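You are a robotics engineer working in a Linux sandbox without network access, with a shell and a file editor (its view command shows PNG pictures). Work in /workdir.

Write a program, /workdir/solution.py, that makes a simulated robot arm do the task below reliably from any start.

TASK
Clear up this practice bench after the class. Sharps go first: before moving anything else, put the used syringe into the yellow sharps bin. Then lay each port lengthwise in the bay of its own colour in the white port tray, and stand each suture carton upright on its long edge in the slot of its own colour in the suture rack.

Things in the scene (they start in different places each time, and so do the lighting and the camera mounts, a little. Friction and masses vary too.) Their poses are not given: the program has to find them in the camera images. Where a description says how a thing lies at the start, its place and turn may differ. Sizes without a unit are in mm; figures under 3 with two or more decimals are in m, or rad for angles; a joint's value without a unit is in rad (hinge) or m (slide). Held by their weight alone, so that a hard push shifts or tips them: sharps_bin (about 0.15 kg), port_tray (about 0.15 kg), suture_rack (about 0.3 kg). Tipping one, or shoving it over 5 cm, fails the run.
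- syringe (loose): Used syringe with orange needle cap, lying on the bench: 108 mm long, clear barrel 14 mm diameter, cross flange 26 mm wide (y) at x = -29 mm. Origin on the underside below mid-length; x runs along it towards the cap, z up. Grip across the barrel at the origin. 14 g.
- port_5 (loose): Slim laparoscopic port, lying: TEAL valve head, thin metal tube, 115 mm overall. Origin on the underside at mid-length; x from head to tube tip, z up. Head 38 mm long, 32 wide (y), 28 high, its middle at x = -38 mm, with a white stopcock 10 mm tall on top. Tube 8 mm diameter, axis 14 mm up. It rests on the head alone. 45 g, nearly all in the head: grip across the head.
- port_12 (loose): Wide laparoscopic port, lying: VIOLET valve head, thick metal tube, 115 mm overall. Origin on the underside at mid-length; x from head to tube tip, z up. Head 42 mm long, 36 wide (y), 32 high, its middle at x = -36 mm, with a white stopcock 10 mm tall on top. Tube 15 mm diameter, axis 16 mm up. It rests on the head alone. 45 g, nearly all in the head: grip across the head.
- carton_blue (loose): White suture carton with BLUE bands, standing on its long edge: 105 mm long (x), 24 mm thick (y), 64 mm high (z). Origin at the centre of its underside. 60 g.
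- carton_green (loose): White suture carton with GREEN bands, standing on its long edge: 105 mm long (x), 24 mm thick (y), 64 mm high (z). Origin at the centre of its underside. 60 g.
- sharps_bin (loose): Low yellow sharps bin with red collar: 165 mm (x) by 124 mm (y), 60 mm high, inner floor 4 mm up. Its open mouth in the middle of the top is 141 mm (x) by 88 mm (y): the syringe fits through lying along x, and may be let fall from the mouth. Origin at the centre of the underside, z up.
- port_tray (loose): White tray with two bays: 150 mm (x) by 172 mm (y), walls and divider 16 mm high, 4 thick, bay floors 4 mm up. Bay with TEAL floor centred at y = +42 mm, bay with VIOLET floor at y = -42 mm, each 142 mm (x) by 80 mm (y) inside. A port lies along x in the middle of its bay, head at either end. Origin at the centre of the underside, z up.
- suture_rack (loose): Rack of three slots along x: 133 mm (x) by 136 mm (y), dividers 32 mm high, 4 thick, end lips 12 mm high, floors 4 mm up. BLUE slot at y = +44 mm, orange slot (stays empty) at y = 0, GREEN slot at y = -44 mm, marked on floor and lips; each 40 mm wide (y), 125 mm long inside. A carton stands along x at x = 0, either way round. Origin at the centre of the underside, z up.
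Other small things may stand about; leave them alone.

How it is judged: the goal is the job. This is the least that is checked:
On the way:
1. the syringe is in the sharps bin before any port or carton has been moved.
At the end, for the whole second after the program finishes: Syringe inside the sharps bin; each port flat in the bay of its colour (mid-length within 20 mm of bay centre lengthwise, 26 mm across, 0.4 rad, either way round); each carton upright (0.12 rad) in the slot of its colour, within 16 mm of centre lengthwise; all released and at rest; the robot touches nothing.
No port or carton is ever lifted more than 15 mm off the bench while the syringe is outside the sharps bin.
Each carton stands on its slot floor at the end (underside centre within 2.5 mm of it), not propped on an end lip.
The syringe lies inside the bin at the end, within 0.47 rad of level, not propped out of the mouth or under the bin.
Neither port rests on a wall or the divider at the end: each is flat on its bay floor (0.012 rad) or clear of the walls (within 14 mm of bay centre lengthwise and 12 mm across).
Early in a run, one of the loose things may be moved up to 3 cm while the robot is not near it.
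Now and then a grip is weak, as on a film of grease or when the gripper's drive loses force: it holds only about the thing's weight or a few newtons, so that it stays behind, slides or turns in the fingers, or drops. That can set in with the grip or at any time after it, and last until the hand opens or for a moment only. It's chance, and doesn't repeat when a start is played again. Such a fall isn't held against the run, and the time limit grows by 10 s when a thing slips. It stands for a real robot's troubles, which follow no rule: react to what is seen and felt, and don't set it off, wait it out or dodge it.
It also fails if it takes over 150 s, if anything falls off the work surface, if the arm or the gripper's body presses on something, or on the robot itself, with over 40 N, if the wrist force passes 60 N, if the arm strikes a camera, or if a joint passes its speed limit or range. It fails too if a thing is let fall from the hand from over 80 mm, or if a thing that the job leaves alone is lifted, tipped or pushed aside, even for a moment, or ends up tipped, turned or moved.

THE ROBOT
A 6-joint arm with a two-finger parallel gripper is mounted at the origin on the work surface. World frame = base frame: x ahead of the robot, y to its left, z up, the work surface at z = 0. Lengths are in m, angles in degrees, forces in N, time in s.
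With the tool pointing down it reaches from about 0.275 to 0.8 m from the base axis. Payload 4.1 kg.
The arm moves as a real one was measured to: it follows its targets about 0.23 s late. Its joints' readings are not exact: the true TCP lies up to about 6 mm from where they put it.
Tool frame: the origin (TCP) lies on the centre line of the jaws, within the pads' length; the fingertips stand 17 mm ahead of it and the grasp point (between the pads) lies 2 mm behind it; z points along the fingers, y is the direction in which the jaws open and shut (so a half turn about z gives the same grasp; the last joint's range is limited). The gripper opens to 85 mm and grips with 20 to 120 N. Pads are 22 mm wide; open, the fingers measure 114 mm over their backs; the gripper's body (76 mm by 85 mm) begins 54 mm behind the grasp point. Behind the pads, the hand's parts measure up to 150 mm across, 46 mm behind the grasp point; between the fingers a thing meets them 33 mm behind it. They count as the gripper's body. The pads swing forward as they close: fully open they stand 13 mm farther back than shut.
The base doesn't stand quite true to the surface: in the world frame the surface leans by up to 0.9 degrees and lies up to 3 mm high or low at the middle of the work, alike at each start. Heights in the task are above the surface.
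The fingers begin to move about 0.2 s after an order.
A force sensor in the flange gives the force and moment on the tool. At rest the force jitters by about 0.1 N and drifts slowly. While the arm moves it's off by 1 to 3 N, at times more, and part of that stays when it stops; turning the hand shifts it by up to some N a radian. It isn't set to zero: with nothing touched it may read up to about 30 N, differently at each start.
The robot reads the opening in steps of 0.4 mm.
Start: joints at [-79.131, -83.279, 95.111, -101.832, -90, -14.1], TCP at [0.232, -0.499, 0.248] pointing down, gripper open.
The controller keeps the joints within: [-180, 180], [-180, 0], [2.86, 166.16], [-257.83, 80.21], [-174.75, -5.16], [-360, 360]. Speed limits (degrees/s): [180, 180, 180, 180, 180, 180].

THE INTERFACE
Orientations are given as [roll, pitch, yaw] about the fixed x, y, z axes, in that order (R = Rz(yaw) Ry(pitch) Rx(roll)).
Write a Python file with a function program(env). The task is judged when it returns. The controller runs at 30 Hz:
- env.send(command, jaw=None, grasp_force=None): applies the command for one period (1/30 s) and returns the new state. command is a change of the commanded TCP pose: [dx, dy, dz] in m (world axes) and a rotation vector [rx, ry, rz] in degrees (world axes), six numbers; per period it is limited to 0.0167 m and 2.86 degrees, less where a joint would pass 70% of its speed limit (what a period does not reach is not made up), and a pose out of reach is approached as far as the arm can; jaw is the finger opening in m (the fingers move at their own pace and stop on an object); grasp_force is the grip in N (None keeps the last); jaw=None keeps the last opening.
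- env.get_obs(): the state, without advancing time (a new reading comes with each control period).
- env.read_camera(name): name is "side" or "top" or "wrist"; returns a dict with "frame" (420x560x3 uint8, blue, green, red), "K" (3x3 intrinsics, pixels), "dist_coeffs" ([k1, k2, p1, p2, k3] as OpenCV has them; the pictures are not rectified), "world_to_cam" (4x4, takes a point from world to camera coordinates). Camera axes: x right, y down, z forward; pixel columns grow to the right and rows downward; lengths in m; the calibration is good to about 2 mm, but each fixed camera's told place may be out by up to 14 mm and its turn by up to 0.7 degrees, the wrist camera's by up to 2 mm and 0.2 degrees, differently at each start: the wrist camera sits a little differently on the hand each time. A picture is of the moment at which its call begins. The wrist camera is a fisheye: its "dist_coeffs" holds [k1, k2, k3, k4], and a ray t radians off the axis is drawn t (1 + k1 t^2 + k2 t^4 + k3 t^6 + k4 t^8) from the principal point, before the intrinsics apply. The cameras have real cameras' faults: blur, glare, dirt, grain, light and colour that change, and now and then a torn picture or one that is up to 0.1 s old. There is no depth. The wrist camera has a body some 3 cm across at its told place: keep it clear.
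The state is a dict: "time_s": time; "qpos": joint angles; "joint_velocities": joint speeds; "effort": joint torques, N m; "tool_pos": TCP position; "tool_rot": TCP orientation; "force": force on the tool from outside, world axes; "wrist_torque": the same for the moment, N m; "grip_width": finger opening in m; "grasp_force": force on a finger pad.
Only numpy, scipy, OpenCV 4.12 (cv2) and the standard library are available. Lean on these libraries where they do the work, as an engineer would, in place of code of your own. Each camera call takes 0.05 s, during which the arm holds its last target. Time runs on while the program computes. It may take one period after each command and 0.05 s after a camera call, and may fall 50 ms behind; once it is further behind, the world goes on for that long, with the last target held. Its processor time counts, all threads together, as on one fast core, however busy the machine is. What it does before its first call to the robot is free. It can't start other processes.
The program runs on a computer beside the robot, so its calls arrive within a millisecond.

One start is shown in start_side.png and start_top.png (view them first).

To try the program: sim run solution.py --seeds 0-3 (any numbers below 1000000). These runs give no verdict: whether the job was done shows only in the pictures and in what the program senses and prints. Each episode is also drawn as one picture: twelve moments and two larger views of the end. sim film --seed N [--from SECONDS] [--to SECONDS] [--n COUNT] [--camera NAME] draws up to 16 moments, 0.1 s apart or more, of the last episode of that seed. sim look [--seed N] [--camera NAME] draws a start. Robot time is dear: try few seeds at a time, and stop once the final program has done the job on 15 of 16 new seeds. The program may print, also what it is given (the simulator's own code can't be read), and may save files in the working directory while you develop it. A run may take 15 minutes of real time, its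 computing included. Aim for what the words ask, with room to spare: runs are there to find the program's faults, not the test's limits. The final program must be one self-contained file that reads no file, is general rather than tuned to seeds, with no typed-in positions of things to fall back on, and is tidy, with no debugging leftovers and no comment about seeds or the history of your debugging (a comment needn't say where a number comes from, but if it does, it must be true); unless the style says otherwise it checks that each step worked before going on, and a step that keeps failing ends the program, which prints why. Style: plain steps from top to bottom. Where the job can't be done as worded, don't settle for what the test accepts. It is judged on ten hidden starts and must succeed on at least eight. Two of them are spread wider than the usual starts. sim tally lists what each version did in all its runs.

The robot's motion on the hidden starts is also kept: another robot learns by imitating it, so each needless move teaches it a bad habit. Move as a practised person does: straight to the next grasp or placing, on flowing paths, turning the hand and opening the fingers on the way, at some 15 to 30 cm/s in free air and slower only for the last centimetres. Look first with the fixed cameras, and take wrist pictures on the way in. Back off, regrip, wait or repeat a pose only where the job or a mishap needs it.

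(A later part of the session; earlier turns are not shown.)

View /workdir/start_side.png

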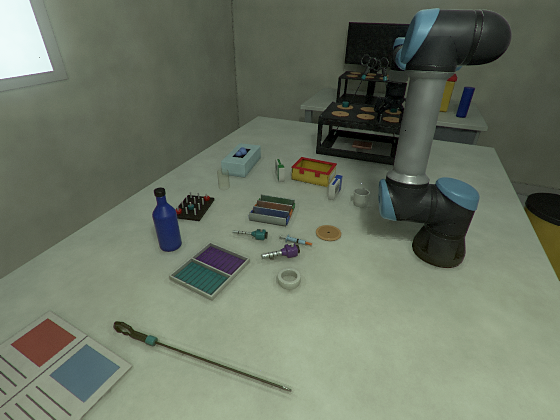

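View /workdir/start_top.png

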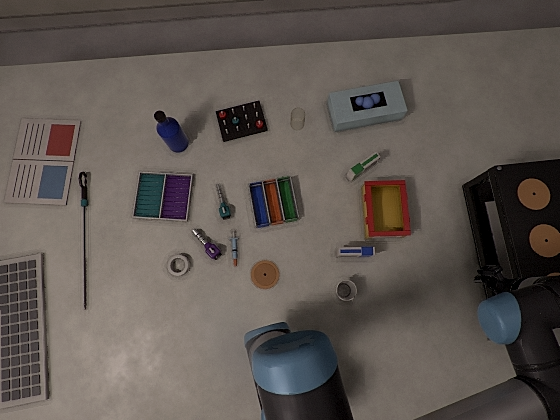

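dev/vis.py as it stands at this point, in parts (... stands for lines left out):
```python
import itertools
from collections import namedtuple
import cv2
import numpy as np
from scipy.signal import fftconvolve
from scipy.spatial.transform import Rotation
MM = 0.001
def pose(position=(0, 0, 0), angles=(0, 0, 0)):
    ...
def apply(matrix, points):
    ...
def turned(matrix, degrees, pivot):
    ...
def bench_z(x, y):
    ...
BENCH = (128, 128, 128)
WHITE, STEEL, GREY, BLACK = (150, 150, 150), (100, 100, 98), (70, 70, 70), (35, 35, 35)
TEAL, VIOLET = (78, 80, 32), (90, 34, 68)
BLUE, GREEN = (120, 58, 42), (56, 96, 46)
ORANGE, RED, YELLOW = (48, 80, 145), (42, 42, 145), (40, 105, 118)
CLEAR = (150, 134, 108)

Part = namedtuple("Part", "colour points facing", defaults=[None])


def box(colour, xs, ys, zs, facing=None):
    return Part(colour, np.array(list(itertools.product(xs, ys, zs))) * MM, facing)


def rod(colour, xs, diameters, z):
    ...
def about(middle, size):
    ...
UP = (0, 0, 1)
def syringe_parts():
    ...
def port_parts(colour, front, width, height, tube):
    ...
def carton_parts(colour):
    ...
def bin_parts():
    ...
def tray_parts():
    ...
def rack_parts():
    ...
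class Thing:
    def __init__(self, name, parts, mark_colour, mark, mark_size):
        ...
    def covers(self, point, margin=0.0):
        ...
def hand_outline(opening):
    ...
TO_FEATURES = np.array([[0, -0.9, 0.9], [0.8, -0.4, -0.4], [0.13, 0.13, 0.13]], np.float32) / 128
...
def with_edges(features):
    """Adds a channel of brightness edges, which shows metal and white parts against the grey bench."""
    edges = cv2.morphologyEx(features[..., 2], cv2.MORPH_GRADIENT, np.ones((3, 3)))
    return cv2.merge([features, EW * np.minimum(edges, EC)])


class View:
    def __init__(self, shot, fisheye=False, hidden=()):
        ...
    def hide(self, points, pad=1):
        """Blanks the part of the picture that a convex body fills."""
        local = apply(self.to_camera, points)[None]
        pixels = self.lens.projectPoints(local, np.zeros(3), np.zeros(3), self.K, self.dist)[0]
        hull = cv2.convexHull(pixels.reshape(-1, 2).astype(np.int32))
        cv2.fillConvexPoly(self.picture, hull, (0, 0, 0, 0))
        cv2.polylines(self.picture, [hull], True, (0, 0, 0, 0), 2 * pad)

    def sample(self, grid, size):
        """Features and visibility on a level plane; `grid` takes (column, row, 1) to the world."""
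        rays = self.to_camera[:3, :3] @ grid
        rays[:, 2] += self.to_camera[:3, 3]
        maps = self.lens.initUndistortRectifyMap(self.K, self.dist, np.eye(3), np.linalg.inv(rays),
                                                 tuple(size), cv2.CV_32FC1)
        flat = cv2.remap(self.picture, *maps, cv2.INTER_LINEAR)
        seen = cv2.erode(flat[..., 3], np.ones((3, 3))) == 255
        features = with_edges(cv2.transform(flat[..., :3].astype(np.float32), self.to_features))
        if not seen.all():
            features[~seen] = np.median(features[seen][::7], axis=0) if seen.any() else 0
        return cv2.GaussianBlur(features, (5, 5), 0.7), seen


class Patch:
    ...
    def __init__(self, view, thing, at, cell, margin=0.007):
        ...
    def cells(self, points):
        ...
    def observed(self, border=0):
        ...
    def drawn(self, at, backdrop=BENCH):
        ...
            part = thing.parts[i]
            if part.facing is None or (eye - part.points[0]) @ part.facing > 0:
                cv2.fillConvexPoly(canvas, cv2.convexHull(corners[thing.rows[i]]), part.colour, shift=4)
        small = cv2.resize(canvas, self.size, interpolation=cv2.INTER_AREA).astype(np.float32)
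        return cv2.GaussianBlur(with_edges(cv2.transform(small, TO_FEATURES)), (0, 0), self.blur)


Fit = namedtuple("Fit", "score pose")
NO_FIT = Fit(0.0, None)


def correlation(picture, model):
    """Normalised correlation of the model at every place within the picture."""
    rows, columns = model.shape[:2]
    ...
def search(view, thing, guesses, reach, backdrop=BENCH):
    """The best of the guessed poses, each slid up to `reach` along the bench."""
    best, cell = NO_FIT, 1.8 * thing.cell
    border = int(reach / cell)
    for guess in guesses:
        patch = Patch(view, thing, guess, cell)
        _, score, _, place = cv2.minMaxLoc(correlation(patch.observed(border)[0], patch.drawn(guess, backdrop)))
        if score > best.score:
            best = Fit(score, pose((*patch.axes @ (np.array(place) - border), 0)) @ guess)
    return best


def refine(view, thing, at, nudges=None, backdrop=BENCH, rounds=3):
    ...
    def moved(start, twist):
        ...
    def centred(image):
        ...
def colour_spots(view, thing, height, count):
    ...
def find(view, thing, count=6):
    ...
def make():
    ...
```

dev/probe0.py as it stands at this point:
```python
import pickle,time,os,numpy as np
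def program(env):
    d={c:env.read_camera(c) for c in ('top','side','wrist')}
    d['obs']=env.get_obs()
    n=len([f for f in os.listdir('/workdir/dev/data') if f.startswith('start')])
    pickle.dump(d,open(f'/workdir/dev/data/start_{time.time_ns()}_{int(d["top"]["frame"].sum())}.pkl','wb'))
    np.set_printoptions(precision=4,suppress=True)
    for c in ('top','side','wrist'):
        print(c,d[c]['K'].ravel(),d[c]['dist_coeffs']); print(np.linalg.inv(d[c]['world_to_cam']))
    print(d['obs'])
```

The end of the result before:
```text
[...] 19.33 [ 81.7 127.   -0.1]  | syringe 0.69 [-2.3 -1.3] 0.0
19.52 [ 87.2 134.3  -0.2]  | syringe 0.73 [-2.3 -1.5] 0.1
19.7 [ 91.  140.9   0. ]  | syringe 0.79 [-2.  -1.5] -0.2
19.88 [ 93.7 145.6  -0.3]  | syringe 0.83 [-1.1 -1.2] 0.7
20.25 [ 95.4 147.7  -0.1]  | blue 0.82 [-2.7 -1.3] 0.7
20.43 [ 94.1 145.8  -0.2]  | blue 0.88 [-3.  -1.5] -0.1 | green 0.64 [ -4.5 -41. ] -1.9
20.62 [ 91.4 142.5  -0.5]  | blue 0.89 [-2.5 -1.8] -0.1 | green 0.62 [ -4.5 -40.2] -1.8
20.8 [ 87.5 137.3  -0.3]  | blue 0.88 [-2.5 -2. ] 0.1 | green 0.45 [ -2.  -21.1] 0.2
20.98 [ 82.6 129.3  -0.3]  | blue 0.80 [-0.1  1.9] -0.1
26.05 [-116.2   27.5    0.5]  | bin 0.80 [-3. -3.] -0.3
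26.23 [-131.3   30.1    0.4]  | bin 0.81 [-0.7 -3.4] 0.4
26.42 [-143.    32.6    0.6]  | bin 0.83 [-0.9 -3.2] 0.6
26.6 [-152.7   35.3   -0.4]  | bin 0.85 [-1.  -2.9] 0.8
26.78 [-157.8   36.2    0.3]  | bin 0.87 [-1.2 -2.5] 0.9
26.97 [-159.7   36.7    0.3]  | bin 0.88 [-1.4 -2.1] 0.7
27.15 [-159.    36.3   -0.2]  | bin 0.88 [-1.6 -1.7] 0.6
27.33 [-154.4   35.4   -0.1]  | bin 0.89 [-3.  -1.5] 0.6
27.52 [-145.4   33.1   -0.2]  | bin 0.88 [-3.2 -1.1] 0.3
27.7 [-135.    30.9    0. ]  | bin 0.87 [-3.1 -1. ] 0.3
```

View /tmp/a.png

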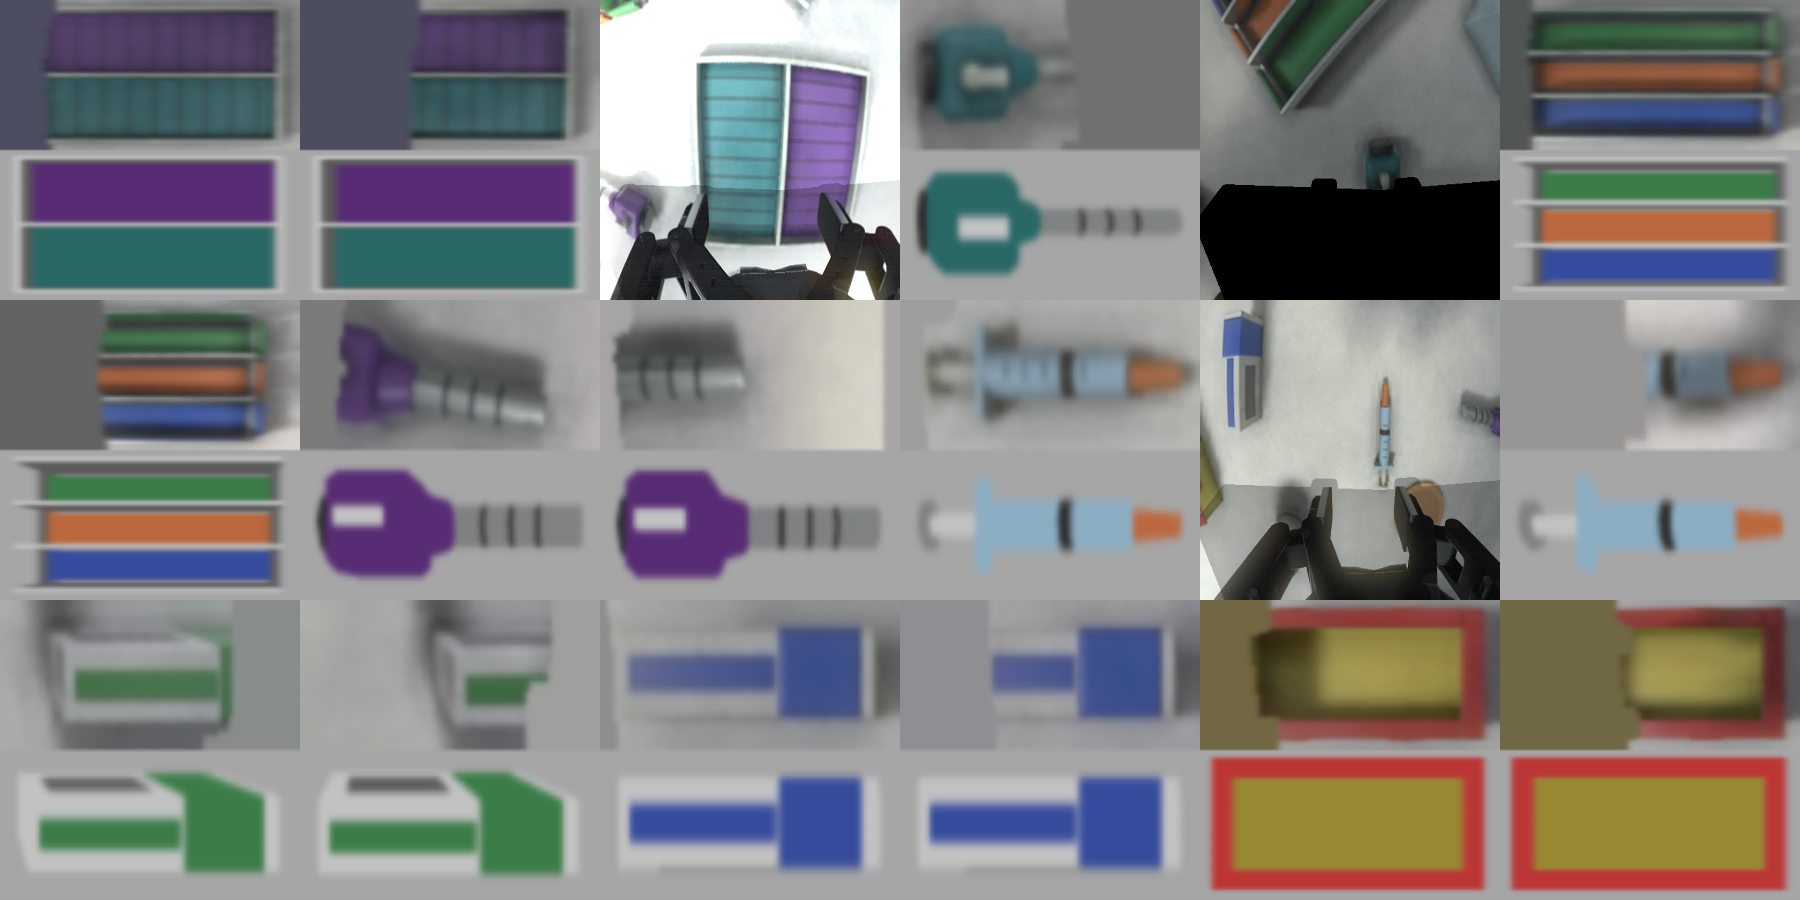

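```bash
cd /workdir; cat > solution.py <<'E'
"""Clears the practice bench: syringe into the sharps bin, ports into the tray, cartons into the rack.

Each thing has a small coloured 3-D model. The fixed cameras find the models roughly, and wrist
pictures taken on the way in correct them. Motions are overlapping smooth strokes. The job itself
is in program(), at the end. Lengths are in m (models in mm), angles in degrees.
"""
import itertools
from collections import namedtuple

import cv2
import numpy as np
from scipy.signal import fftconvolve
from scipy.spatial.transform import Rotation

MM = 0.001
PERIOD = 1 / 30
SPEED, RISE_SPEED, ENTRY_SPEED = 0.29, 0.22, 0.09  # peak speeds, m/s
TURN_RATE = 64          # degrees/s
RAMP = 0.42             # time to reach peak speed, s
LOOK_HEIGHT = 0.15      # TCP height of the empty hand between things
CARRY_HEIGHT = 0.09     # under a carried thing
ENTRY = 0.04            # the slow last part of a descent
FLOOR = 0.004           # height of the containers' floors
DROP = 0.0015           # a thing is let go this far above its floor
GRIP_FORCE = 25
TOUCH_FORCE = 9
ROOM = 0.008            # wanted between the hand and other things
SEEN = 0.55             # least correlation for a sighting
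ATTEMPTS = 6


class Mishap(Exception):
    """A step did not work."""


# ---------------------------------------------------------------- geometry

def pose(position=(0, 0, 0), angles=(0, 0, 0)):
    """4x4 pose from a position and roll, pitch, yaw."""
    matrix = np.eye(4)
    matrix[:3, :3] = Rotation.from_euler("xyz", angles, degrees=True).as_matrix()
    matrix[:3, 3] = position
    return matrix


def apply(matrix, points):
    return np.asarray(points) @ matrix[:3, :3].T + matrix[:3, 3]


def relative(frame, matrix):
    return np.linalg.solve(frame, matrix)


def turned(matrix, rotation_vector, pivot):
    """The pose turned about a point."""
    turn = np.eye(4)
    turn[:3, :3] = cv2.Rodrigues(np.radians(rotation_vector))[0]
    turn[:3, 3] = pivot - turn[:3, :3] @ pivot
    return turn @ matrix


def shifted(matrix, offset):
    matrix = matrix.copy()
    matrix[:len(offset), 3] += offset
    return matrix


def alike(first, second, distance, degrees):
    step = relative(first, second)
    return (np.linalg.norm(step[:3, 3]) < distance
            and (np.trace(step[:3, :3]) - 1) / 2 > np.cos(np.radians(degrees)))


def bench_z(place):
    """Height of the bench in the arm's own readings, calibrated by touching it with the fingertips."""
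    x, y = place[:2]
    return (2.2 + 4.6 * x - 1.2 * y + 7.8 * (x * x + y * y)) * MM


def ring(centre, radius, height):
    turn = np.arange(24) * np.pi / 12
    return np.c_[centre[0] + radius * np.cos(turn), centre[1] + radius * np.sin(turn),
                 np.full(24, bench_z(centre) + height)]


# ---------------------------------------------------------------- the hand's shape

WRIST_CAMERA = np.array([0.0725, -0.013, -0.1255])  # in the tool frame


def fingertip_z(opening):
    """The pads swing back on their links as they open."""
    return np.sqrt(0.0575 ** 2 - (opening / 2 - 0.006) ** 2) - 0.0405


def hand_outline(opening):
    """Rows of (tool z, inner y, outer y, half x) for one half of the hand, from the fingertip back."""
    half, tip = opening / 2 / MM, fingertip_z(opening) / MM
    return np.array([(tip, half, half + 10, 11), (tip - 15, half, half + 14.5, 11),
                     (tip - 36, half, half + 27, 13), (tip - 48, half - 3, half + 33, 19),
                     (-62, 10, 70, 19), (-63, 0, 70, 19), (-88, 0, 68, 38)]) * MM


def hand_bodies(opening):
    """The hand as convex bodies in the tool frame."""
    return [np.array([(x * row[3], side * y, row[0]) for row in rows for y in row[1:3] for x in (-1, 1)])
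            for rows in itertools.pairwise(hand_outline(opening)) for side in (-1, 1)]


def clearance(hand, opening, obstacles):
    """Least distance from the hand and its camera to the obstacle points; negative if they overlap."""
    points = apply(np.linalg.inv(hand), obstacles)
    z, _, half_y, half_x = hand_outline(opening)[::-1].T
    to_hand = np.max([np.abs(points[:, 0]) - np.interp(points[:, 2], z, half_x),
                      np.abs(points[:, 1]) - np.interp(points[:, 2], z, half_y),
                      points[:, 2] - z[-1]], axis=0)
    to_camera = np.linalg.norm(points - WRIST_CAMERA, axis=1) - 0.035
    return min(to_hand.min(), to_camera.min())


# ---------------------------------------------------------------- models of the things

BENCH = (128, 128, 128)  # colours are blue, green, red, relative to the bench
WHITE, STEEL, GREY, BLACK = (150, 150, 150), (100, 100, 98), (70, 70, 70), (35, 35, 35)
TEAL, VIOLET, BLUE, GREEN = (78, 80, 32), (90, 34, 68), (120, 58, 42), (56, 96, 46)
ORANGE, RED, YELLOW, CLEAR = (48, 80, 145), (42, 42, 145), (40, 105, 118), (150, 134, 108)
UP = (0, 0, 1)

# A convex body, or a flat marking that is seen only from the side it faces.
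Part = namedtuple("Part", "colour points facing", defaults=[None])


def span(middle, size):
    return middle - size / 2, middle + size / 2


def box(colour, xs, ys, zs, facing=None):
    return Part(colour, np.array(list(itertools.product(xs, ys, zs))) * MM, facing)


def rod(colour, xs, diameters, z):
    turn = np.arange(8) * np.pi / 4
    ends = [np.c_[np.full(8, x), d / 2 * np.cos(turn), z + d / 2 * np.sin(turn)]
            for x, d in zip(xs, np.broadcast_to(diameters, 2))]
    return Part(colour, np.vstack(ends) * MM)


class Thing:
    """A model and its believed pose. `mark` is (colour, place, size) of its most telling patch of colour."""

    def __init__(self, name, parts, mark):
        self.name, self.parts = name, parts
        self.mark_colour, self.mark, self.mark_size = mark[0], np.array(mark[1]) * MM, mark[2] * MM
        self.points = np.vstack([part.points for part in parts])
        ends = np.cumsum([0] + [len(part.points) for part in parts])
        self.rows = [slice(*pair) for pair in itertools.pairwise(ends)]
        self.bounds = np.array([(part.points.min(0), part.points.max(0)) for part in parts])
        self.low, self.high = self.points.min(0), self.points.max(0)
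        self.middle = (self.low + self.high) / 2
        self.cell = 2.5 * MM if self.high[1] > 0.05 else 1.5 * MM
        self.edges = np.vstack([np.linspace(a, b, 24) for bounds in self.bounds for a, b in
                                itertools.combinations(itertools.product(*bounds.T), 2)
                                if np.count_nonzero(np.subtract(a, b)) == 1])
        self.edges = np.unique(np.round(self.edges / (2 * MM)), axis=0) * 2 * MM
        self.pose = None
        self.last_fit = None        # latest wrist fit, waiting for a second one to agree
        self.confirmed_at = -np.inf

    def centre(self):
        return apply(self.pose, self.middle)

    def covers(self, point, margin=0.0):
        local = apply(np.linalg.inv(self.pose), point)[:2]
        return bool(np.all((local > self.low[:2] - margin) & (local < self.high[:2] + margin)))

    def resting(self, at, height=0.0):
        """The pose raised or lowered until the thing's lowest point is `height` above the bench."""
        return shifted(at, (0, 0, bench_z(apply(at, self.middle)) + height - apply(at, self.points)[:, 2].min()))


# Where an item belongs: container, y in it, floor colour, release height, and tolerances along and across.
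Berth = namedtuple("Berth", "container y colour height along across")


class Item(Thing):
    """A thing to put away. The pads take it by `body` (a box) and reach `depth` below that box's top."""

    def __init__(self, name, parts, mark, body, depth, leans, attitudes, berth):
        super().__init__(name, parts, mark)
        self.body, self.depth, self.leans = body.points, depth * MM, leans
        self.attitudes, self.berth = attitudes, berth
        self.in_hand = None         # its pose in the tool frame while it is held

    def upright(self):
        return self.pose[2, 2] > 0.7


UPRIGHT, ON_SIDE, ON_OTHER_SIDE = (0, 0, 0), (90, 0, 0), (-90, 0, 0)
ON_END, ON_OTHER_END, INVERTED = (0, -90, 0), (0, 90, 0), (180, 0, 0)


def make_bin():
    collar = ([box(RED, span(x, 12), span(0, 124), [60], UP) for x in (-76.5, 76.5)]
              + [box(RED, span(0, 165), span(y, 18), [60], UP) for y in (-53, 53)])
    return Thing("sharps bin", [box(YELLOW, span(0, 165), span(0, 124), (0, 60))] + collar, (YELLOW, (0, 0, 50), 80))


def make_tray():
    walls = [(span(x, 4), span(0, 172)) for x in (-73, 73)] + [(span(0, 150), span(y, 4)) for y in (-84, 0, 84)]
    parts = ([box(colour, span(0, 142), span(y, 80), (0, 4)) for colour, y in ((TEAL, 42), (VIOLET, -42))]
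             + [box(GREY, xs, ys, (4, 16)) for xs, ys in walls] + [box(WHITE, xs, ys, [16], UP) for xs, ys in walls])
    return Thing("port tray", parts, (VIOLET, (0, -42, 8), 80))


def make_rack():
    parts = []
    for colour, y in ((BLUE, 44), (ORANGE, 0), (GREEN, -44)):
        parts.append(box(colour, span(0, 120), span(y, 32), [4]))
        for x in (-64.5, 64.5):
            parts += [box(colour, span(x, 4), span(y, 36), (0, 12)), box(STEEL, span(x, 4), span(y, 40), [12], UP)]
    for y in (-66, -22, 22, 66):
        parts += [box(GREY, span(0, 133), span(y, 4), (4, 32)), box(WHITE, span(0, 133), span(y, 4), [32], UP)]
    parts.append(box(GREY, span(0, 125), span(0, 128), [3], False))
    return Thing("suture rack", parts, (GREEN, (0, -44, 12), 50))


def make_bottle():
    body = np.vstack([ring((0, 0), 0.033, 0), ring((0, 0), 0.033, 0.125), ring((0, 0), 0.014, 0.155)])
    parts = [Part(BLUE, body), box(BLUE, (-11, 11), (-11, 11), (155, 178)), box(BLACK, (-13, 13), (-13, 13), (178, 195))]
    return Thing("bottle", parts, (BLUE, (0, 0, 85), 70))


def make_syringe(sharps_bin):
    parts = [rod(ORANGE, (33, 54), (9, 6), 7), rod(CLEAR, (9, 33), 14, 7), rod(BLACK, (4, 9), 14, 7),
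             rod(CLEAR, (-28, 4), 14, 7), box(CLEAR, (-31, -28), (-13, 13), (2, 12)),
             rod(WHITE, (-51, -31), 6, 7), rod(STEEL, (-54, -51), 14, 7)]
    return Item("syringe", parts, (ORANGE, (43, 0, 7), 10), box(None, (-20, 20), (-7, 7), (0, 14)), 11.5,
                (5, 10), [UPRIGHT], Berth(sharps_bin, 0, YELLOW, 0.036, 0.035, 0.055))


def make_port(name, colour, length, width, height, tube, tray, y):
    front, axis = length - 57.5, height / 2
    head = np.vstack([box(colour, (-52, front), span(0, width - 8), (0, height)).points,
                      box(colour, (-49, front - 3), span(0, width), (4, height - 4)).points])
    parts = [Part(colour, head), rod(BLACK, (-57.5, -52), height - 7, axis),
             rod(colour, (front, front + 13), (tube + 10, tube + 3), axis),
             box(WHITE, span(front - 18, 19), (-3, 3), (height + 6, height + 10))]
    rings = itertools.pairwise((front + 13, 12.5, 14.5, 25, 27, 37, 39, 57.5))
    parts += [rod(shade, xs, tube, axis) for xs, shade in zip(rings, itertools.cycle((STEEL, BLACK)))]
    return Item(name, parts, (colour, (front - 15, 0, axis + 4), height),
                box(None, (-57.5, front), span(0, width), (0, height)), height - 12, (6, 12, 17),
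                [UPRIGHT, ON_SIDE, ON_OTHER_SIDE, ON_END], Berth(tray, y * MM, colour, FLOOR + DROP, 0.012, 0.011))


def make_carton(name, colour, rack, y):
    ys, zs = (-12, 12), (0, 64)
    parts = [box(WHITE, (-52.5, 12.6), ys, zs), box(colour, (12.6, 46), ys, zs), box(WHITE, (46, 52.5), ys, zs),
             box(colour, (-48, 11), (-4.8, 4.8), [64], UP)]
    parts += [box(GREY, (-42, 4), [12 * side], (16, 48), (0, side, 0)) for side in (-1, 1)]
    return Item(name, parts, (colour, (29, 0, 64), 24), box(None, (-52.5, 52.5), ys, zs), 29, (),
                [UPRIGHT, ON_SIDE, ON_OTHER_SIDE, ON_END, ON_OTHER_END, INVERTED],
                Berth(rack, y * MM, GREY, FLOOR + DROP, 0.010, 0.010))


# ---------------------------------------------------------------- matching models to pictures

# Red against green, blue against yellow, and brightness.
TO_FEATURES = np.array([[0, -0.9, 0.9], [0.8, -0.4, -0.4], [0.13, 0.13, 0.13]], np.float32) / 128

Fit = namedtuple("Fit", "score pose")
NO_FIT = Fit(0.0, None)
ON_BENCH = np.eye(6)[[0, 1, 5]]  # the twists of a thing that slides and turns on a level surface


def best(fits):
    return max(fits, key=lambda fit: fit.score, default=NO_FIT)


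def with_edges(features):
    """Adds a channel of brightness edges, which shows metal and white parts against the grey bench."""
    edges = cv2.morphologyEx(features[..., 2], cv2.MORPH_GRADIENT, np.ones((3, 3)))
    return cv2.merge([features, 1.6 * np.minimum(edges, 0.16)])


class View:
    """One picture with its calibration, white-balanced on the bench."""

    def __init__(self, shot, lens=cv2, hidden=()):
        self.K, self.distortion = np.array(shot["K"]), np.array(shot["dist_coeffs"], float)
        self.to_camera, self.lens = np.array(shot["world_to_cam"]), lens
        self.centre = np.linalg.inv(self.to_camera)[:3, 3]
        self.picture = cv2.cvtColor(shot["frame"], cv2.COLOR_BGR2BGRA)
        for points in hidden:
            self.hide(points, 5)
        sample = self.picture[::8, ::8]
        sample = sample[sample[..., 3] > 0, :3].astype(np.float32) + 1
        tint = np.ptp(sample, axis=1) / sample.max(1)
        self.to_features = TO_FEATURES * (BENCH / np.median(sample[tint <= np.quantile(tint, 0.6)], axis=0))

    def hide(self, points, pad=1):
        """Blanks the part of the picture that a convex body fills."""
        local = apply(self.to_camera, points)
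        local = local[local[:, 2] > 0.01]
        if len(local):
            pixels = self.lens.projectPoints(local[None], np.zeros(3), np.zeros(3), self.K, self.distortion)[0]
            hull = cv2.convexHull(np.clip(pixels.reshape(-1, 2), -5000, 5000).astype(np.int32))
            cv2.fillConvexPoly(self.picture, hull, (0, 0, 0, 0))
            cv2.polylines(self.picture, [hull], True, (0, 0, 0, 0), 2 * pad)

    def sample(self, grid, size):
        """Features and visibility on a level plane; `grid` takes (column, row, 1) to the world."""
        rays = self.to_camera[:3, :3] @ grid
        rays[:, 2] += self.to_camera[:3, 3]
        maps = self.lens.initUndistortRectifyMap(self.K, self.distortion, np.eye(3), np.linalg.inv(rays),
                                                 tuple(size), cv2.CV_32FC1)
        flat = cv2.remap(self.picture, *maps, cv2.INTER_LINEAR)
        seen = cv2.erode(flat[..., 3], np.ones((3, 3))) == 255
        features = with_edges(cv2.transform(flat[..., :3].astype(np.float32), self.to_features))
        if seen.any():
            features[~seen] = cv2.mean(features, seen.view(np.uint8))
        return cv2.GaussianBlur(features, (5, 5), 0.7), seen


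class Window:
    """A level rectangle round a thing, on which picture and model are compared."""

    def __init__(self, view, thing, at, cell, margin=0.007):
        self.view, self.thing, self.cell = view, thing, cell
        self.origin = apply(at, thing.mark)
        along = at[:2, 0] if abs(at[2, 0]) < 0.9 else at[:2, 2]
        self.axes = np.array([along, (-along[1], along[0])]).T * cell / np.linalg.norm(along)
        outline = np.clip(self.cells(apply(at, thing.points)), -150, 150)
        corner = outline.min(0) - margin / cell
        self.size = np.ceil(outline.max(0) + margin / cell - corner).astype(int) + 1
        self.origin[:2] += self.axes @ corner
        pixel = np.linalg.norm(view.centre - self.origin) / view.K[0, 0]
        self.blur = np.hypot(0.7, 0.5 * pixel / cell)

    def cells(self, points):
        eye, rays = self.view.centre, points - self.view.centre
        hits = eye[:2] + rays[:, :2] * (self.origin[2] - eye[2]) / np.minimum(rays[:, 2:], -0.01)
        return (hits - self.origin[:2]) @ self.axes / self.cell ** 2

    def observed(self, border=0):
        grid = np.c_[np.vstack([self.axes, (0, 0)]), self.origin]
        grid[:2, 2] -= self.axes @ (border, border)
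        return self.view.sample(grid, self.size + 2 * border)

    def drawn(self, at, backdrop):
        """The model's features: bodies painted far to near, then markings, at threefold resolution."""
        thing = self.thing
        eye = apply(np.linalg.inv(at), self.view.centre)
        distance = np.linalg.norm(eye - np.clip(eye, thing.bounds[:, 0], thing.bounds[:, 1]), axis=1)
        layers = [{None: 1, False: 0}.get(part.facing, 2) for part in thing.parts]
        canvas = np.empty((*(self.size[::-1] * 3), 3), np.uint8)
        cv2.rectangle(canvas, (0, 0), self.size * 3, backdrop, -1)
        corners = ((self.cells(apply(at, thing.points)) * 3 + 1) * 16).astype(np.int32)
        for i in np.lexsort((-distance, layers)):
            part = thing.parts[i]
            if not part.facing or (eye - part.points[0]) @ part.facing > 0:
                cv2.fillConvexPoly(canvas, cv2.convexHull(corners[thing.rows[i]]), part.colour, shift=4)
        small = cv2.resize(canvas, self.size, interpolation=cv2.INTER_AREA).astype(np.float32)
        return cv2.GaussianBlur(with_edges(cv2.transform(small, TO_FEATURES)), (0, 0), self.blur)


def correlation(picture, seen, model):
    """Normalised correlation of the model at every place in the picture, over the visible part."""
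    rows, columns = model.shape[:2]

    def windows(total):
        return total[rows:, columns:] - total[rows:, :-columns] - total[:-rows, columns:] + total[:-rows, :-columns]

    def slid(image, kernel):
        return fftconvolve(image, kernel[::-1, ::-1], "valid", axes=(0, 1))

    mask = seen[..., None].astype(np.float32)
    picture, model = picture * mask, model - np.float32(cv2.mean(model))
    power = (model ** 2).sum(2, keepdims=True)
    count = windows(cv2.integral(mask)) + 1e-3
    sums, squares = map(windows, cv2.integral2(picture))
    product, energy = slid(picture, model).sum(2), power.sum()
    if not seen.all():
        shown = slid(mask, np.dstack([model, power]))
        product -= (sums * shown[..., :-1]).sum(2) / count
        energy = shown[..., -1] - (shown[..., :-1] ** 2).sum(2) / count
    spread = squares.sum(2) - (sums ** 2).sum(2) / count
    return product / np.sqrt((spread + 0.01 * power.sum()) * np.maximum(energy, 0.6 * power.sum()))


def search(view, thing, guesses, reach, backdrop=BENCH):
    """The best of the guessed poses, each slid up to `reach` along the bench."""
    fits, cell = [], 1.8 * thing.cell
    border = int(reach / cell)
    for guess in guesses:
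        window = Window(view, thing, guess, cell)
        picture, seen = window.observed(border)
        if seen.any():
            _, score, _, place = cv2.minMaxLoc(correlation(picture, seen, window.drawn(guess, backdrop)))
            fits.append(Fit(score, shifted(guess, window.axes @ (np.array(place) - border))))
    return best(fits)


def refine(view, thing, at, backdrop=BENCH, twists=ON_BENCH, rounds=4):
    """Gauss-Newton fit of the drawn model to the picture along the given twists."""
    if at is None:
        return NO_FIT
    window = Window(view, thing, at, thing.cell)
    picture, seen = window.observed()
    if seen.mean() < 0.3:
        return NO_FIT
    twists = twists * np.repeat([thing.cell, 2.0], 3)
    pivot = apply(at, thing.middle)

    def moved(start, twist):
        return shifted(turned(start, twist[3:], pivot), twist[:3])

    def centred(image):
        return ((image - np.float32(cv2.mean(image, seen.view(np.uint8)))) * seen[..., None]).ravel()

    picture = centred(picture)
    slopes = np.array([centred(window.drawn(moved(at, twist), backdrop) - window.drawn(moved(at, -twist), backdrop))
                       for twist in twists]) / 2
    for _ in range(rounds):
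        model = centred(window.drawn(at, backdrop))
        error = picture / max(picture @ model / (model @ model + 1e-6), 0.05) - model
        weighted = slopes / (1 + (error / 0.2) ** 2)
        step = np.linalg.solve(weighted @ slopes.T + 0.05 * np.eye(len(twists)), weighted @ error)
        at = moved(at, np.clip(1.3 * step, -2, 2) @ twists)
    whole = window.drawn(at, backdrop)
    model = centred(whole)
    energy = max(model @ model, 0.45 * ((whole - cv2.mean(whole)) ** 2).sum())
    return Fit(float(picture @ model / np.sqrt(picture @ picture * energy + 1e-6)), at)


def bench_map(view, height, cell):
    """Features of the whole work area seen from above, and the grid that takes its cells to the world."""
    grid = np.array([[cell, 0, 0.2], [0, cell, -0.64], [0, 0, height]])
    return view.sample(grid, (int(0.68 / cell), int(1.28 / cell)))[0], grid


def colour_spots(view, thing, count):
    """The places that look most like the thing's colour mark."""
    cell = 0.004
    features, grid = bench_map(view, thing.mark[2] + 0.006, cell)
    colour = features[..., :2] / np.maximum(features[..., 2:3], 0.2)
    wanted = (TO_FEATURES @ thing.mark_colour)[:2]
    wanted /= np.linalg.norm(wanted)
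    likeness = np.maximum(colour @ wanted - np.abs(colour @ (-wanted[1], wanted[0])), 0).astype(np.float32)
    spread = thing.mark_size / cell / 3
    likeness = cv2.GaussianBlur(likeness, (0, 0), spread) - cv2.GaussianBlur(likeness, (0, 0), 2 * spread)
    rows, columns = np.nonzero((likeness == cv2.dilate(likeness, np.ones((9, 9)))) & (likeness > 0))
    return [grid @ (columns[i], rows[i], 1) for i in np.argsort(-likeness[rows, columns])[:count]]


def fit_at(view, thing, spot, reach, attitude=UPRIGHT, height=0.0, backdrop=BENCH):
    """The best pose, at any turn, that has the thing's colour mark within `reach` of the spot."""
    start = pose(angles=attitude)
    start = thing.resting(shifted(start, spot - apply(start, thing.mark)), height)
    rough = search(view, thing, [turned(start, (0, 0, yaw), spot) for yaw in range(0, 360, 15)], reach, backdrop)
    return refine(view, thing, rough.pose, backdrop, rounds=5)


def find(view, thing, count=7):
    """Looks for an upright thing anywhere on the bench."""
    fit = NO_FIT
    for spot in colour_spots(view, thing, count):
        fit = best([fit, fit_at(view, thing, spot, 0.008 + thing.mark_size / 3)])
        if fit.score > 0.7:
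            break
    return fit


def round_things(view):
    """Centres of the colourless round things, such as a cup or a roll of tape."""
    features, grid = bench_map(view, 0.05, 0.002)
    brightness = np.clip(features[..., 2] * 400, 0, 255).astype(np.uint8)
    circles = cv2.HoughCircles(brightness, cv2.HOUGH_GRADIENT, 1, 30, param1=40, param2=18, minRadius=12, maxRadius=19)
    colour = np.linalg.norm(cv2.blur(features[..., :2], (15, 15)), axis=2)
    return [grid @ (column, row, 1) for column, row, _ in ([] if circles is None else circles[0])
            if colour[int(row), int(column)] < 0.12]


# ---------------------------------------------------------------- the arm

HEIGHT, ACROSS = [2], [0, 1, 3, 4, 5]  # indices into (x, y, z, roll, pitch, yaw)


class Stroke:
    """A change of pose that eases in, runs at constant speed and eases out."""

    def __init__(self, change, speed, least_time):
        travel = max(np.linalg.norm(change[:3]) / speed, np.linalg.norm(change[3:]) / TURN_RATE)
        self.ramp = np.clip(np.sqrt(travel * RAMP), 0.12, RAMP)
        self.run = max(travel, self.ramp, least_time - self.ramp)
        self.change, self.time = change, 0.0

    def time_left(self):
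        return self.run + self.ramp - self.time

    def rest(self):
        """The part of the change that is still to come."""
        def eased(t):
            t_ramp = np.clip(t, 0, self.ramp)
            return t_ramp / 2 - self.ramp / (2 * np.pi) * np.sin(np.pi * t_ramp / self.ramp) + max(t - self.ramp, 0)
        return self.change * (1 - (eased(self.time) - eased(self.time - self.run)) / self.run)


class Arm:
    """Commands the sum of the running strokes, and notices when a held thing is lost."""

    def __init__(self, env):
        self.env, self.state = env, env.get_obs()
        self.sent = np.r_[self.state["tool_pos"], self.state["tool_rot"]]
        self.goal, self.strokes = self.sent.copy(), []
        self.jaw = self.state["grip_width"]
        self.held_width = None

    def hand(self):
        return pose(self.state["tool_pos"], self.state["tool_rot"])

    def vector(self, hand):
        """A hand pose as six numbers, with the angles nearest to the present goal's."""
        angles = Rotation.from_matrix(hand[:3, :3]).as_euler("xyz", degrees=True)
        return np.r_[hand[:3, 3], self.goal[3:] + (angles - self.goal[3:] + 180) % 360 - 180]

    def glide(self, axes, target, speed=SPEED, least_time=0.0):
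        """Starts a stroke that brings the goal to `target` in the given axes."""
        change = np.zeros(6)
        change[axes] = np.broadcast_to(target, 6)[axes] - self.goal[axes]
        if np.abs(change[:3]).max() > 0.2 * MM or np.abs(change[3:]).max() > 0.2:
            self.goal = self.goal + change
            self.strokes.append(Stroke(change, speed, least_time))

    def time_left(self, axes=slice(None), over=0.0):
        """Time until the strokes in these axes that are longer than `over` have ended."""
        sizes = [np.linalg.norm((stroke.change * (1, 1, 1, MM, MM, MM))[axes]) for stroke in self.strokes]
        return max((stroke.time_left() for stroke, size in zip(self.strokes, sizes) if size > over), default=0.0)

    def halt(self, at=None):
        self.goal, self.strokes = (self.sent.copy() if at is None else at), []

    def step(self):
        for stroke in self.strokes:
            stroke.time += PERIOD
        self.strokes = [stroke for stroke in self.strokes if stroke.time_left() > 0]
        change = self.goal - sum(stroke.rest() for stroke in self.strokes) - self.sent
        change /= max(1, np.linalg.norm(change[:3]) / 0.014, np.linalg.norm(change[3:]) / 2.4)
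        before, after = Rotation.from_euler("xyz", [self.sent[3:], self.sent[3:] + change[3:]], degrees=True)
        self.sent = self.sent + change
        command = np.r_[change[:3], (after * before.inv()).as_rotvec(degrees=True)]
        self.state = self.env.send(command, jaw=self.jaw, grasp_force=GRIP_FORCE)
        if self.held_width and self.state["grip_width"] < self.held_width - 5 * MM:
            self.held_width = None
            self.halt()
            raise Mishap("it slipped out of the fingers")

    def wait(self, done, seconds):
        """Runs on until done() holds; False if that takes longer than `seconds`."""
        for _ in range(round(seconds / PERIOD)):
            if done():
                return True
            self.step()
        return done()

    def gap(self):
        return np.linalg.norm(self.goal[:3] - self.state["tool_pos"])

    def rise(self, height):
        """Starts straight up and returns once the hand may also move sideways."""
        self.glide(HEIGHT, height, RISE_SPEED)
        self.wait(lambda: self.time_left(HEIGHT) < 0.3, 3)

    def look(self):
        """A wrist picture with the hand blanked out, and the hand's pose at that moment."""
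        self.state = self.env.get_obs()
        hand = self.hand()
        bodies = [apply(hand, body) for body in hand_bodies(self.state["grip_width"])]
        return View(self.env.read_camera("wrist"), cv2.fisheye, bodies), hand


# ---------------------------------------------------------------- what is where

class Bench:
    """The believed poses of everything on the bench."""

    def __init__(self):
        self.containers = sharps_bin, tray, rack = make_bin(), make_tray(), make_rack()
        self.syringe = make_syringe(sharps_bin)
        self.ports = [make_port("violet port", VIOLET, 42, 36, 32, 15, tray, -42),
                      make_port("teal port", TEAL, 38, 32, 28, 8, tray, 42)]
        self.cartons = [make_carton("blue carton", BLUE, rack, 44), make_carton("green carton", GREEN, rack, -44)]
        self.things = [*self.containers, *self.cartons, *self.ports, self.syringe]
        self.bottle = make_bottle()
        self.clutter = np.empty((0, 3))     # outlines of the things to leave alone
        self.surveyed = {}                  # where the fixed cameras saw each thing
        self.survey_error = np.zeros(2)

    def survey(self, env):
        """Finds everything with the top camera; the side camera helps where that one is unsure."""
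        top_shot = env.read_camera("top")
        views = top, side = View(top_shot), View(env.read_camera("side"))
        for thing in self.things:
            fit = find(top, thing)
            if fit.score < 0.62:
                fit = best([fit, find(side, thing)])
            if fit.score < 0.45:
                raise Mishap(f"the {thing.name} is not to be seen")
            thing.pose = self.surveyed[thing] = fit.pose
            for view in views:
                view.hide(apply(fit.pose, thing.points))
        outlines = [ring(centre, 0.032, height) for centre in round_things(View(top_shot)) for height in (0.03, 0.06)
                    if not any(thing.covers(centre, 0.015) for thing in self.things)]
        fit = find(top, self.bottle, 1)
        if fit.score > SEEN:
            outlines += [ring(fit.pose[:2, 3], 0.035, height) for height in np.arange(0.04, 0.21, 0.02)]
        self.clutter = np.vstack([self.clutter, *outlines])

    def correct_survey(self):
        """Moves what only the fixed cameras have seen by the error found for the other things."""
        errors = [(thing.pose - at)[:2, 3] for thing, at in self.surveyed.items() if thing.confirmed_at > 0]
        if len(errors) > 1:
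            self.survey_error = np.median(errors, axis=0)
            for thing, at in self.surveyed.items():
                if thing.last_fit is None:
                    thing.pose = shifted(at, self.survey_error)

    def obstacles(self, near, *ignored):
        """Points on the outlines of the other things within the hand's range of a place."""
        points = np.vstack([self.clutter + (*self.survey_error, 0)]
                           + [apply(thing.pose, thing.edges) for thing in self.things if thing not in ignored])
        points = points[np.linalg.norm(points[:, :2] - near[:2], axis=1) < 0.18]
        return np.vstack([points, (0, 0, 0)])

    def support(self, point):
        """Height and colour of the floor under a point."""
        berths = [item.berth for item in self.things if isinstance(item, Item) and item.berth.container.covers(point)]
        if not berths:
            return 0.0, BENCH
        y = apply(np.linalg.inv(berths[0].container.pose), point)[1]
        return FLOOR, min(berths, key=lambda berth: abs(berth.y - y)).colour

    def track(self, view, thing, now):
        """Fits the thing near its believed pose. Two fits in a row that agree confirm it."""
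        backdrop = self.support(thing.centre())[1] if isinstance(thing, Item) else BENCH
        fresh = now - thing.confirmed_at < 1.0
        yaws, reach = ((0,), 0.02) if fresh else ((-24, -12, 0, 12, 24), 0.06)
        rough = search(view, thing, [turned(thing.pose, (0, 0, yaw), thing.centre()) for yaw in yaws], reach, backdrop)
        fit = refine(view, thing, rough.pose, backdrop)
        if fit.score > SEEN:
            if thing.last_fit is not None and alike(fit.pose, thing.last_fit, 4 * MM, 4):
                thing.pose, thing.confirmed_at = fit.pose, now
            elif not fresh:
                thing.pose = fit.pose
            thing.last_fit = fit.pose

    def find_again(self, arm, item):
        """Looks for a lost item in any attitude: first from the hand, then with the fixed cameras."""
        lost_at = item.centre()
        arm.rise(max(arm.goal[2], 0.19))
        arm.glide([3, 4], arm.vector(pose(angles=(180, 0, 0))))
        arm.jaw = 0.06
        arm.wait(lambda: not arm.strokes and arm.gap() < MM, 3)
        for camera in ("wrist", "top", "side"):
            view, error = (arm.look()[0], (0, 0)) if camera == "wrist" else (View(arm.env.read_camera(camera)),
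                                                                             self.survey_error)
            fits = []
            height, backdrop = self.support(lost_at)
            if camera == "wrist":
                fits = [fit_at(view, item, lost_at, 0.08, attitude, height, backdrop) for attitude in item.attitudes]
            for thing in self.things:
                if thing is not item:
                    view.hide(apply(shifted(thing.pose, np.negative(error)), thing.points))
            fits += [fit_at(view, item, spot, 0.04, attitude)
                     for spot in colour_spots(view, item, 2) for attitude in item.attitudes]
            fit = best(fits)
            if fit.score > SEEN:
                at = shifted(fit.pose, error)
                item.pose = item.resting(at, self.support(apply(at, item.middle))[0])
                item.last_fit = item.pose
                return
        raise Mishap("it is not to be seen")


def watch_grip(view, hand, item):
    """Follows an item that slides or turns between the pads. Two fits in a row must agree on a change."""
    expected = hand @ item.in_hand
    twists = np.array([(*hand[:3, 0], 0, 0, 0), (*hand[:3, 2], 0, 0, 0), (0, 0, 0, *hand[:3, 1])])
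    fit = refine(view, item, expected, twists=twists)
    item.pose = expected


def in_berth(item):
    berth = item.berth
    local = relative(berth.container.pose, item.pose)
    x, y = apply(local, item.middle)[:2]
    lengthwise = abs(local[0, 0]) > np.cos(0.25) or berth.height > 0.02
    return item.upright() and lengthwise and abs(x) < berth.along and abs(y - berth.y) < berth.across


# ---------------------------------------------------------------- choosing where the hand goes

# The hand's pose in the frame of the thing it is bound for, its opening, and the price of this choice.
Option = namedtuple("Option", "grip opening price")


def grasps(item):
    """Ways to take an upright item from above: plainly, or narrow, high and leaning where there is little room."""
    at = item.pose
    yaw = np.degrees(np.arctan2(at[1, 0], at[0, 0]))
    body = apply(at, item.body)
    width, bottom, top = np.ptp(item.body[:, 1]), body[:, 2].min(), body[:, 2].max()
    options = []
    for flip, lean, spare in itertools.product((0, 180), (0, *item.leans, *np.negative(item.leans)), (0.018, 0.010)):
        opening = width + spare
        tips = max(top - item.depth, bottom + 1.2 * MM + (opening / 2 + 0.008) * np.sin(np.radians(abs(lean))))
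        pivot = np.r_[body.mean(0)[:2], (tips + top) / 2]
        hand = pose(pivot, (180 + lean, 0, yaw + flip)) @ pose((0, 0, (top - tips) / 2 - fingertip_z(width)))
        options.append(Option(relative(at, hand), opening, abs(lean) / 6 + (spare < 0.012) * 0.7))
    return options


def placings(item, opening):
    """Hand poses that hold the item over its berth, either way round."""
    berth = item.berth
    return [Option(pose((0, berth.y, berth.height), (0, 0, flip)) @ np.linalg.inv(item.in_hand), opening, 0)
            for flip in (0, 180)]


def choose(arm, frame, options, obstacles):
    """The option that leaves the hand room and turns it least."""
    def cost(option):
        hand = frame @ option.grip
        yaw = arm.vector(hand)[5]
        crowding = max(ROOM - clearance(hand, option.opening, obstacles), 0)
        return option.price + crowding / (2 * MM) + abs(yaw - arm.goal[5]) / 60 + max(abs(yaw) - 180, 0) / 20
    return min(options, key=cost)


# ---------------------------------------------------------------- moves

def approach(arm, bench, target, options, held=None):
    """Crosses to the target and comes down on it, steered by wrist pictures. True if the way was free."""
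    started = arm.state["time_s"]
    option = choose(arm, target.pose, options(), bench.obstacles(target.centre(), target, held))
    goal = arm.vector(target.pose @ option.grip)
    arm.glide(ACROSS, goal)
    if arm.goal[2] > goal[2] + LOOK_HEIGHT:
        arm.glide(HEIGHT, goal[2] + LOOK_HEIGHT - 0.03, least_time=arm.time_left() - 0.3)
    lowering, idle = False, 0
    for tick in itertools.count():
        if not held:
            arm.jaw = option.opening
        near = np.linalg.norm(goal[:2] - arm.state["tool_pos"][:2]) < 0.14
        if near and tick % 4 == 0:
            view, hand = arm.look()
            if held:
                watch_grip(view, hand, held)
                view.hide(apply(held.pose, held.points), 8)
            bench.track(view, target, arm.state["time_s"])
            if not lowering:
                for thing in bench.things:
                    if (not held and thing is not target and thing.confirmed_at < started
                            and thing.covers(goal[:3], 0.1)):
                        bench.track(view, thing, arm.state["time_s"])
                bench.correct_survey()
                option = choose(arm, target.pose, options(), bench.obstacles(target.centre(), target, held))
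            goal = arm.vector(target.pose @ option.grip)
            arm.glide(ACROSS, goal, least_time=arm.time_left(ACROSS))
        if not lowering and target.confirmed_at > started and arm.time_left(ACROSS, 2 * MM) < 0.3:
            arm.glide(HEIGHT, goal[2] + ENTRY, RISE_SPEED)
            lowering = True
        if lowering and arm.time_left(HEIGHT) < 0.33 and arm.time_left(ACROSS, 2 * MM) == 0:
            break
        idle += not arm.strokes
        if idle * PERIOD > 1.5:
            raise Mishap(f"the wrist camera does not find the {target.name}")
        arm.step()
    return descend(arm, goal[2])


def descend(arm, height):
    """The last centimetres. Stops and returns False if the hand meets something."""
    arm.glide(HEIGHT, height, ENTRY_SPEED)
    unloaded = arm.state["force"]

    def touching():
        return np.linalg.norm(arm.state["force"] - unloaded) > TOUCH_FORCE

    arrived = arm.wait(lambda: touching() or (not arm.strokes and arm.gap() < 3 * MM), 3)
    if arrived and not touching():
        return True
    arm.halt(arm.vector(shifted(arm.hand(), (0, 0, 0.5 * MM))))
    return False


def close_on(arm, item, width):
    """Closes the fingers and checks that they hold something of the right width."""
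    arm.jaw = 0.0
    arm.wait(lambda: arm.state["grasp_force"] > 0.6 * GRIP_FORCE or arm.state["grip_width"] < width - 5 * MM, 0.9)
    arm.wait(lambda: abs(arm.state["grip_width"] - width) < 2 * MM, 0.3)
    if abs(arm.state["grip_width"] - width) > 4 * MM:
        raise Mishap(f"the fingers closed to {arm.state['grip_width'] / MM:.0f} mm instead of {width / MM:.0f}")
    arm.held_width = arm.state["grip_width"]
    bench_frame = item.pose
    in_hand = relative(arm.hand(), bench_frame)
    centre = apply(in_hand, item.body.mean(0))
    axis = np.argmax(np.abs(in_hand[1, :3]))
    squaring = Rotation.align_vectors([(0, np.sign(in_hand[1, axis]), 0)], [in_hand[:3, axis]])[0]
    item.in_hand = shifted(turned(in_hand, squaring.as_rotvec(degrees=True), centre), (0, -centre[1]))


def let_go(arm, item):
    """Opens the fingers just enough to leave the item."""
    width, arm.held_width = arm.state["grip_width"], None
    arm.jaw = min(width + 0.013, 0.085)
    if not arm.wait(lambda: arm.state["grip_width"] > width + 2 * MM, 1.0):
        raise Mishap("the fingers did not open")
    item.pose, item.in_hand = arm.hand() @ item.in_hand, None


def pick_up(arm, bench, item):
    if not approach(arm, bench, item, lambda: grasps(item)):
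        raise Mishap("the hand met something on the way down")
    bench.surveyed.pop(item, None)
    close_on(arm, item, np.ptp(item.body[:, 1]))
    arm.rise(arm.goal[2] + CARRY_HEIGHT)


def put_away(arm, bench, item):
    opening = arm.held_width + 0.013
    approach(arm, bench, item.berth.container, lambda: placings(item, opening), held=item)
    let_go(arm, item)
    item.pose = item.resting(item.pose, FLOOR)
    arm.rise(LOOK_HEIGHT)


def check_berth(arm, bench, item):
    """Looks at the item while the hand rises from it."""
    for _ in range(5):
        view = arm.look()[0]
        backdrop = item.berth.colour
        guesses = [turned(item.pose, (0, 0, yaw), item.centre()) for yaw in (-12, 0, 12)]
        fit = refine(view, item, search(view, item, guesses, item.berth.across + 0.01, backdrop).pose, backdrop)
        if fit.score > SEEN:
            item.pose = fit.pose
            if in_berth(item):
                return
        arm.wait(lambda: False, 0.1)
    raise Mishap("it is not seen in its place")


def clear_away(arm, bench, item):
    """Puts one item in its place, trying again after a mishap."""
    for attempt in range(ATTEMPTS):
        try:
            if attempt:
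                bench.find_again(arm, item)
                if in_berth(item):
                    return
            pick_up(arm, bench, item)
            put_away(arm, bench, item)
            check_berth(arm, bench, item)
            return
        except Mishap as mishap:
            print(f"{arm.state['time_s']:.1f} s, {item.name}: {mishap}")
            if item.in_hand is not None:
                item.pose, item.in_hand = arm.hand() @ item.in_hand, None
    raise Mishap(f"the {item.name} could not be put away in {ATTEMPTS} attempts")


def next_item(arm, bench, waiting):
    """The nearest port, or else carton; but a carton that crowds a port goes before it."""
    def rank(item):
        plain = grasps(item)[0]
        others = [thing for thing in bench.things if thing is item or thing not in waiting]
        room = clearance(item.pose @ plain.grip, plain.opening, bench.obstacles(item.centre(), *others))
        return room < ROOM, item in bench.cartons, np.linalg.norm(item.centre()[:2] - arm.goal[:2])
    return min(waiting, key=rank)


def program(env):
    bench = Bench()
    arm = Arm(env)
    try:
        bench.survey(env)
        clear_away(arm, bench, bench.syringe)
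        waiting = bench.ports + bench.cartons
        while waiting:
            item = next_item(arm, bench, waiting)
            clear_away(arm, bench, item)
            waiting.remove(item)
        print("The bench is clear.")
    except Mishap as mishap:
        print(f"Stopped: {mishap}.")
    arm.wait(lambda: not arm.strokes and arm.gap() < 2 * MM, 2)
E
cat > dev/wrap.py <<'E'
import pickle,time,os,json,numpy as np
S={'__name__':'sol'}
exec(open('/workdir/solution.py').read(),S)
CFG=json.load(open('/workdir/dev/cfg.json'))
LOG=dict(steps=[],pics=[],events=[])
class Env:
    def __init__(s,e): s.e=e;s.hook=None
    def get_obs(s): return s.e.get_obs()
    def send(s,c,jaw=None,grasp_force=None):
        if s.hook: c,jaw,grasp_force=s.hook(c,jaw,grasp_force)
        st=s.e.send(c,jaw=jaw,grasp_force=grasp_force);LOG['steps'].append((np.array(c),jaw,st));return st
    def read_camera(s,n):
        st=s.e.get_obs();d=s.e.read_camera(n);b=S['_bench']
        LOG['pics'].append((n,st,d,{t.name:(t.pose,getattr(t,'in_hand',None)) for t in b.things}));return d
def now(): return LOG['steps'][-1][2]['time_s'] if LOG['steps'] else 0
def wrap(name):
    f=S[name]
    def g(*a,**k):
        r=f(*a,**k)
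        if name=='refine': LOG['events'].append((name,now(),len(LOG['pics'])-1,a[1].name,a[2],r.score,r.pose,'twists' in k))
        else: LOG['events'].append((name,now(),[getattr(x,'name',None) for x in a]))
        return r
    S[name]=g
for n in('refine','close_on','let_go','approach','check_berth'): wrap(n)
B=S['Bench'];oi=B.__init__
def init(s): oi(s);S['_bench']=s
B.__init__=init
def program(env):
    E=Env(env)
    if CFG.get('inject'): exec(open('/workdir/dev/'+CFG['inject']).read(),dict(globals(),E=E))
    try: S['program'](E)
    finally:
        key=f"{CFG['tag']}_{int(LOG['pics'][0][2]['world_to_cam'][0,3]*1e5)}"
        LOG['final']={t.name:t.pose for t in S['_bench'].things}
        print('log',key,'t',round(now(),1))
        pickle.dump(LOG,open(f'/workdir/dev/data/run_{key}.pkl','wb'))
E
echo '{"tag":"a"}' > dev/cfg.json
cat > dev/t8.py <<'E'
import sys,pickle,glob,time;sys.path.insert(0,'/workdir')
from solution import *
cv2.setNumThreads(1)
PP=pickle.load(open('/workdir/dev/data/poses.pkl','rb'))
for k,f in enumerate(sorted(glob.glob('/workdir/dev/data/start_*'))[:24]):
    d=pickle.load(open(f,'rb'))
    class E:
        def read_camera(s,n):return d[n]
    b=Bench();t=time.process_time();b.survey(E());t=time.process_time()-t
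    print(k,round(t,2),[round(np.linalg.norm((th.pose-p)[:2,3])*1e3) for th,p in zip(b.things,PP[k].values())],len(b.clutter)/24,len(b.obstacles(b.syringe.centre())),[next_item(type('A',(),{'goal':np.zeros(6)}),b,b.ports+b.cartons).name])
E
OMP_NUM_THREADS=1 python3 dev/t8.py
```

```text
0 1.61 [0, 0, 0, 0, 0, 1, 0, 1] 13.0 1293 ['violet port']
1 1.64 [0, 0, 0, 0, 0, 1, 28, 0] 13.0 1535 ['violet port']
2 1.1 [0, 0, 0, 0, 0, 1, 0, 0] 13.0 798 ['teal port']
3 0.51 [0, 0, 1, 0, 0, 0, 0, 0] 9.0 1337 ['teal port']
4 0.99 [0, 1, 1, 0, 0, 1, 0, 0] 2.0 2501 ['teal port']
5 1.09 [0, 0, 1, 0, 0, 1, 1, 0] 13.0 1481 ['violet port']
6 0.55 [0, 0, 0, 0, 0, 1, 0, 0] 13.0 1742 ['teal port']
7 1.0 [0, 0, 0, 0, 0, 0, 0, 17] 13.0 2134 ['violet port']
8 0.61 [0, 0, 1, 0, 0, 0, 0, 0] 13.0 1101 ['violet port']
9 0.56 [0, 0, 0, 0, 0, 0, 1, 0] 13.0 2399 ['violet port']
10 0.49 [0, 0, 0, 0, 0, 1, 0, 0] 13.0 1792 ['teal port']
11 0.91 [0, 0, 1, 0, 0, 64, 0, 0] 13.0 1462 ['teal port']
12 0.83 [0, 0, 0, 0, 0, 0, 0, 0] 13.0 2135 ['teal port']
13 0.8 [0, 0, 0, 0, 0, 0, 0, 0] 13.0 2152 ['teal port']
14 0.98 [0, 0, 0, 0, 0, 0, 0, 0] 13.0 1176 ['teal port']
15 1.41 [0, 0, 0, 0, 0, 2, 0, 20] 13.0 1712 ['violet port']
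16 0.95 [0, 0, 0, 0, 0, 0, 0, 0] 13.0 1406 ['violet port']
17 0.72 [0, 0, 1, 0, 0, 0, 0, 0] 13.0 1593 ['violet port']
18 0.52 [0, 0, 0, 0, 0, 1, 0, 0] 13.0 2110 ['violet port']
19 0.55 [0, 0, 0, 0, 0, 1, 0, 0] 13.0 2319 ['teal port']
20 0.85 [0, 0, 0, 0, 0, 1, 0, 0] 13.0 683 ['teal port']
21 1.15 [0, 0, 0, 0, 0, 0, 0, 0] 4.0 1592 ['violet port']
22 0.76 [0, 0, 0, 0, 0, 0, 0, 0] 15.0 1037 ['violet port']
23 1.41 [0, 0, 1, 0, 0, 0, 0, 0] 4.0 1810 ['violet port']
```

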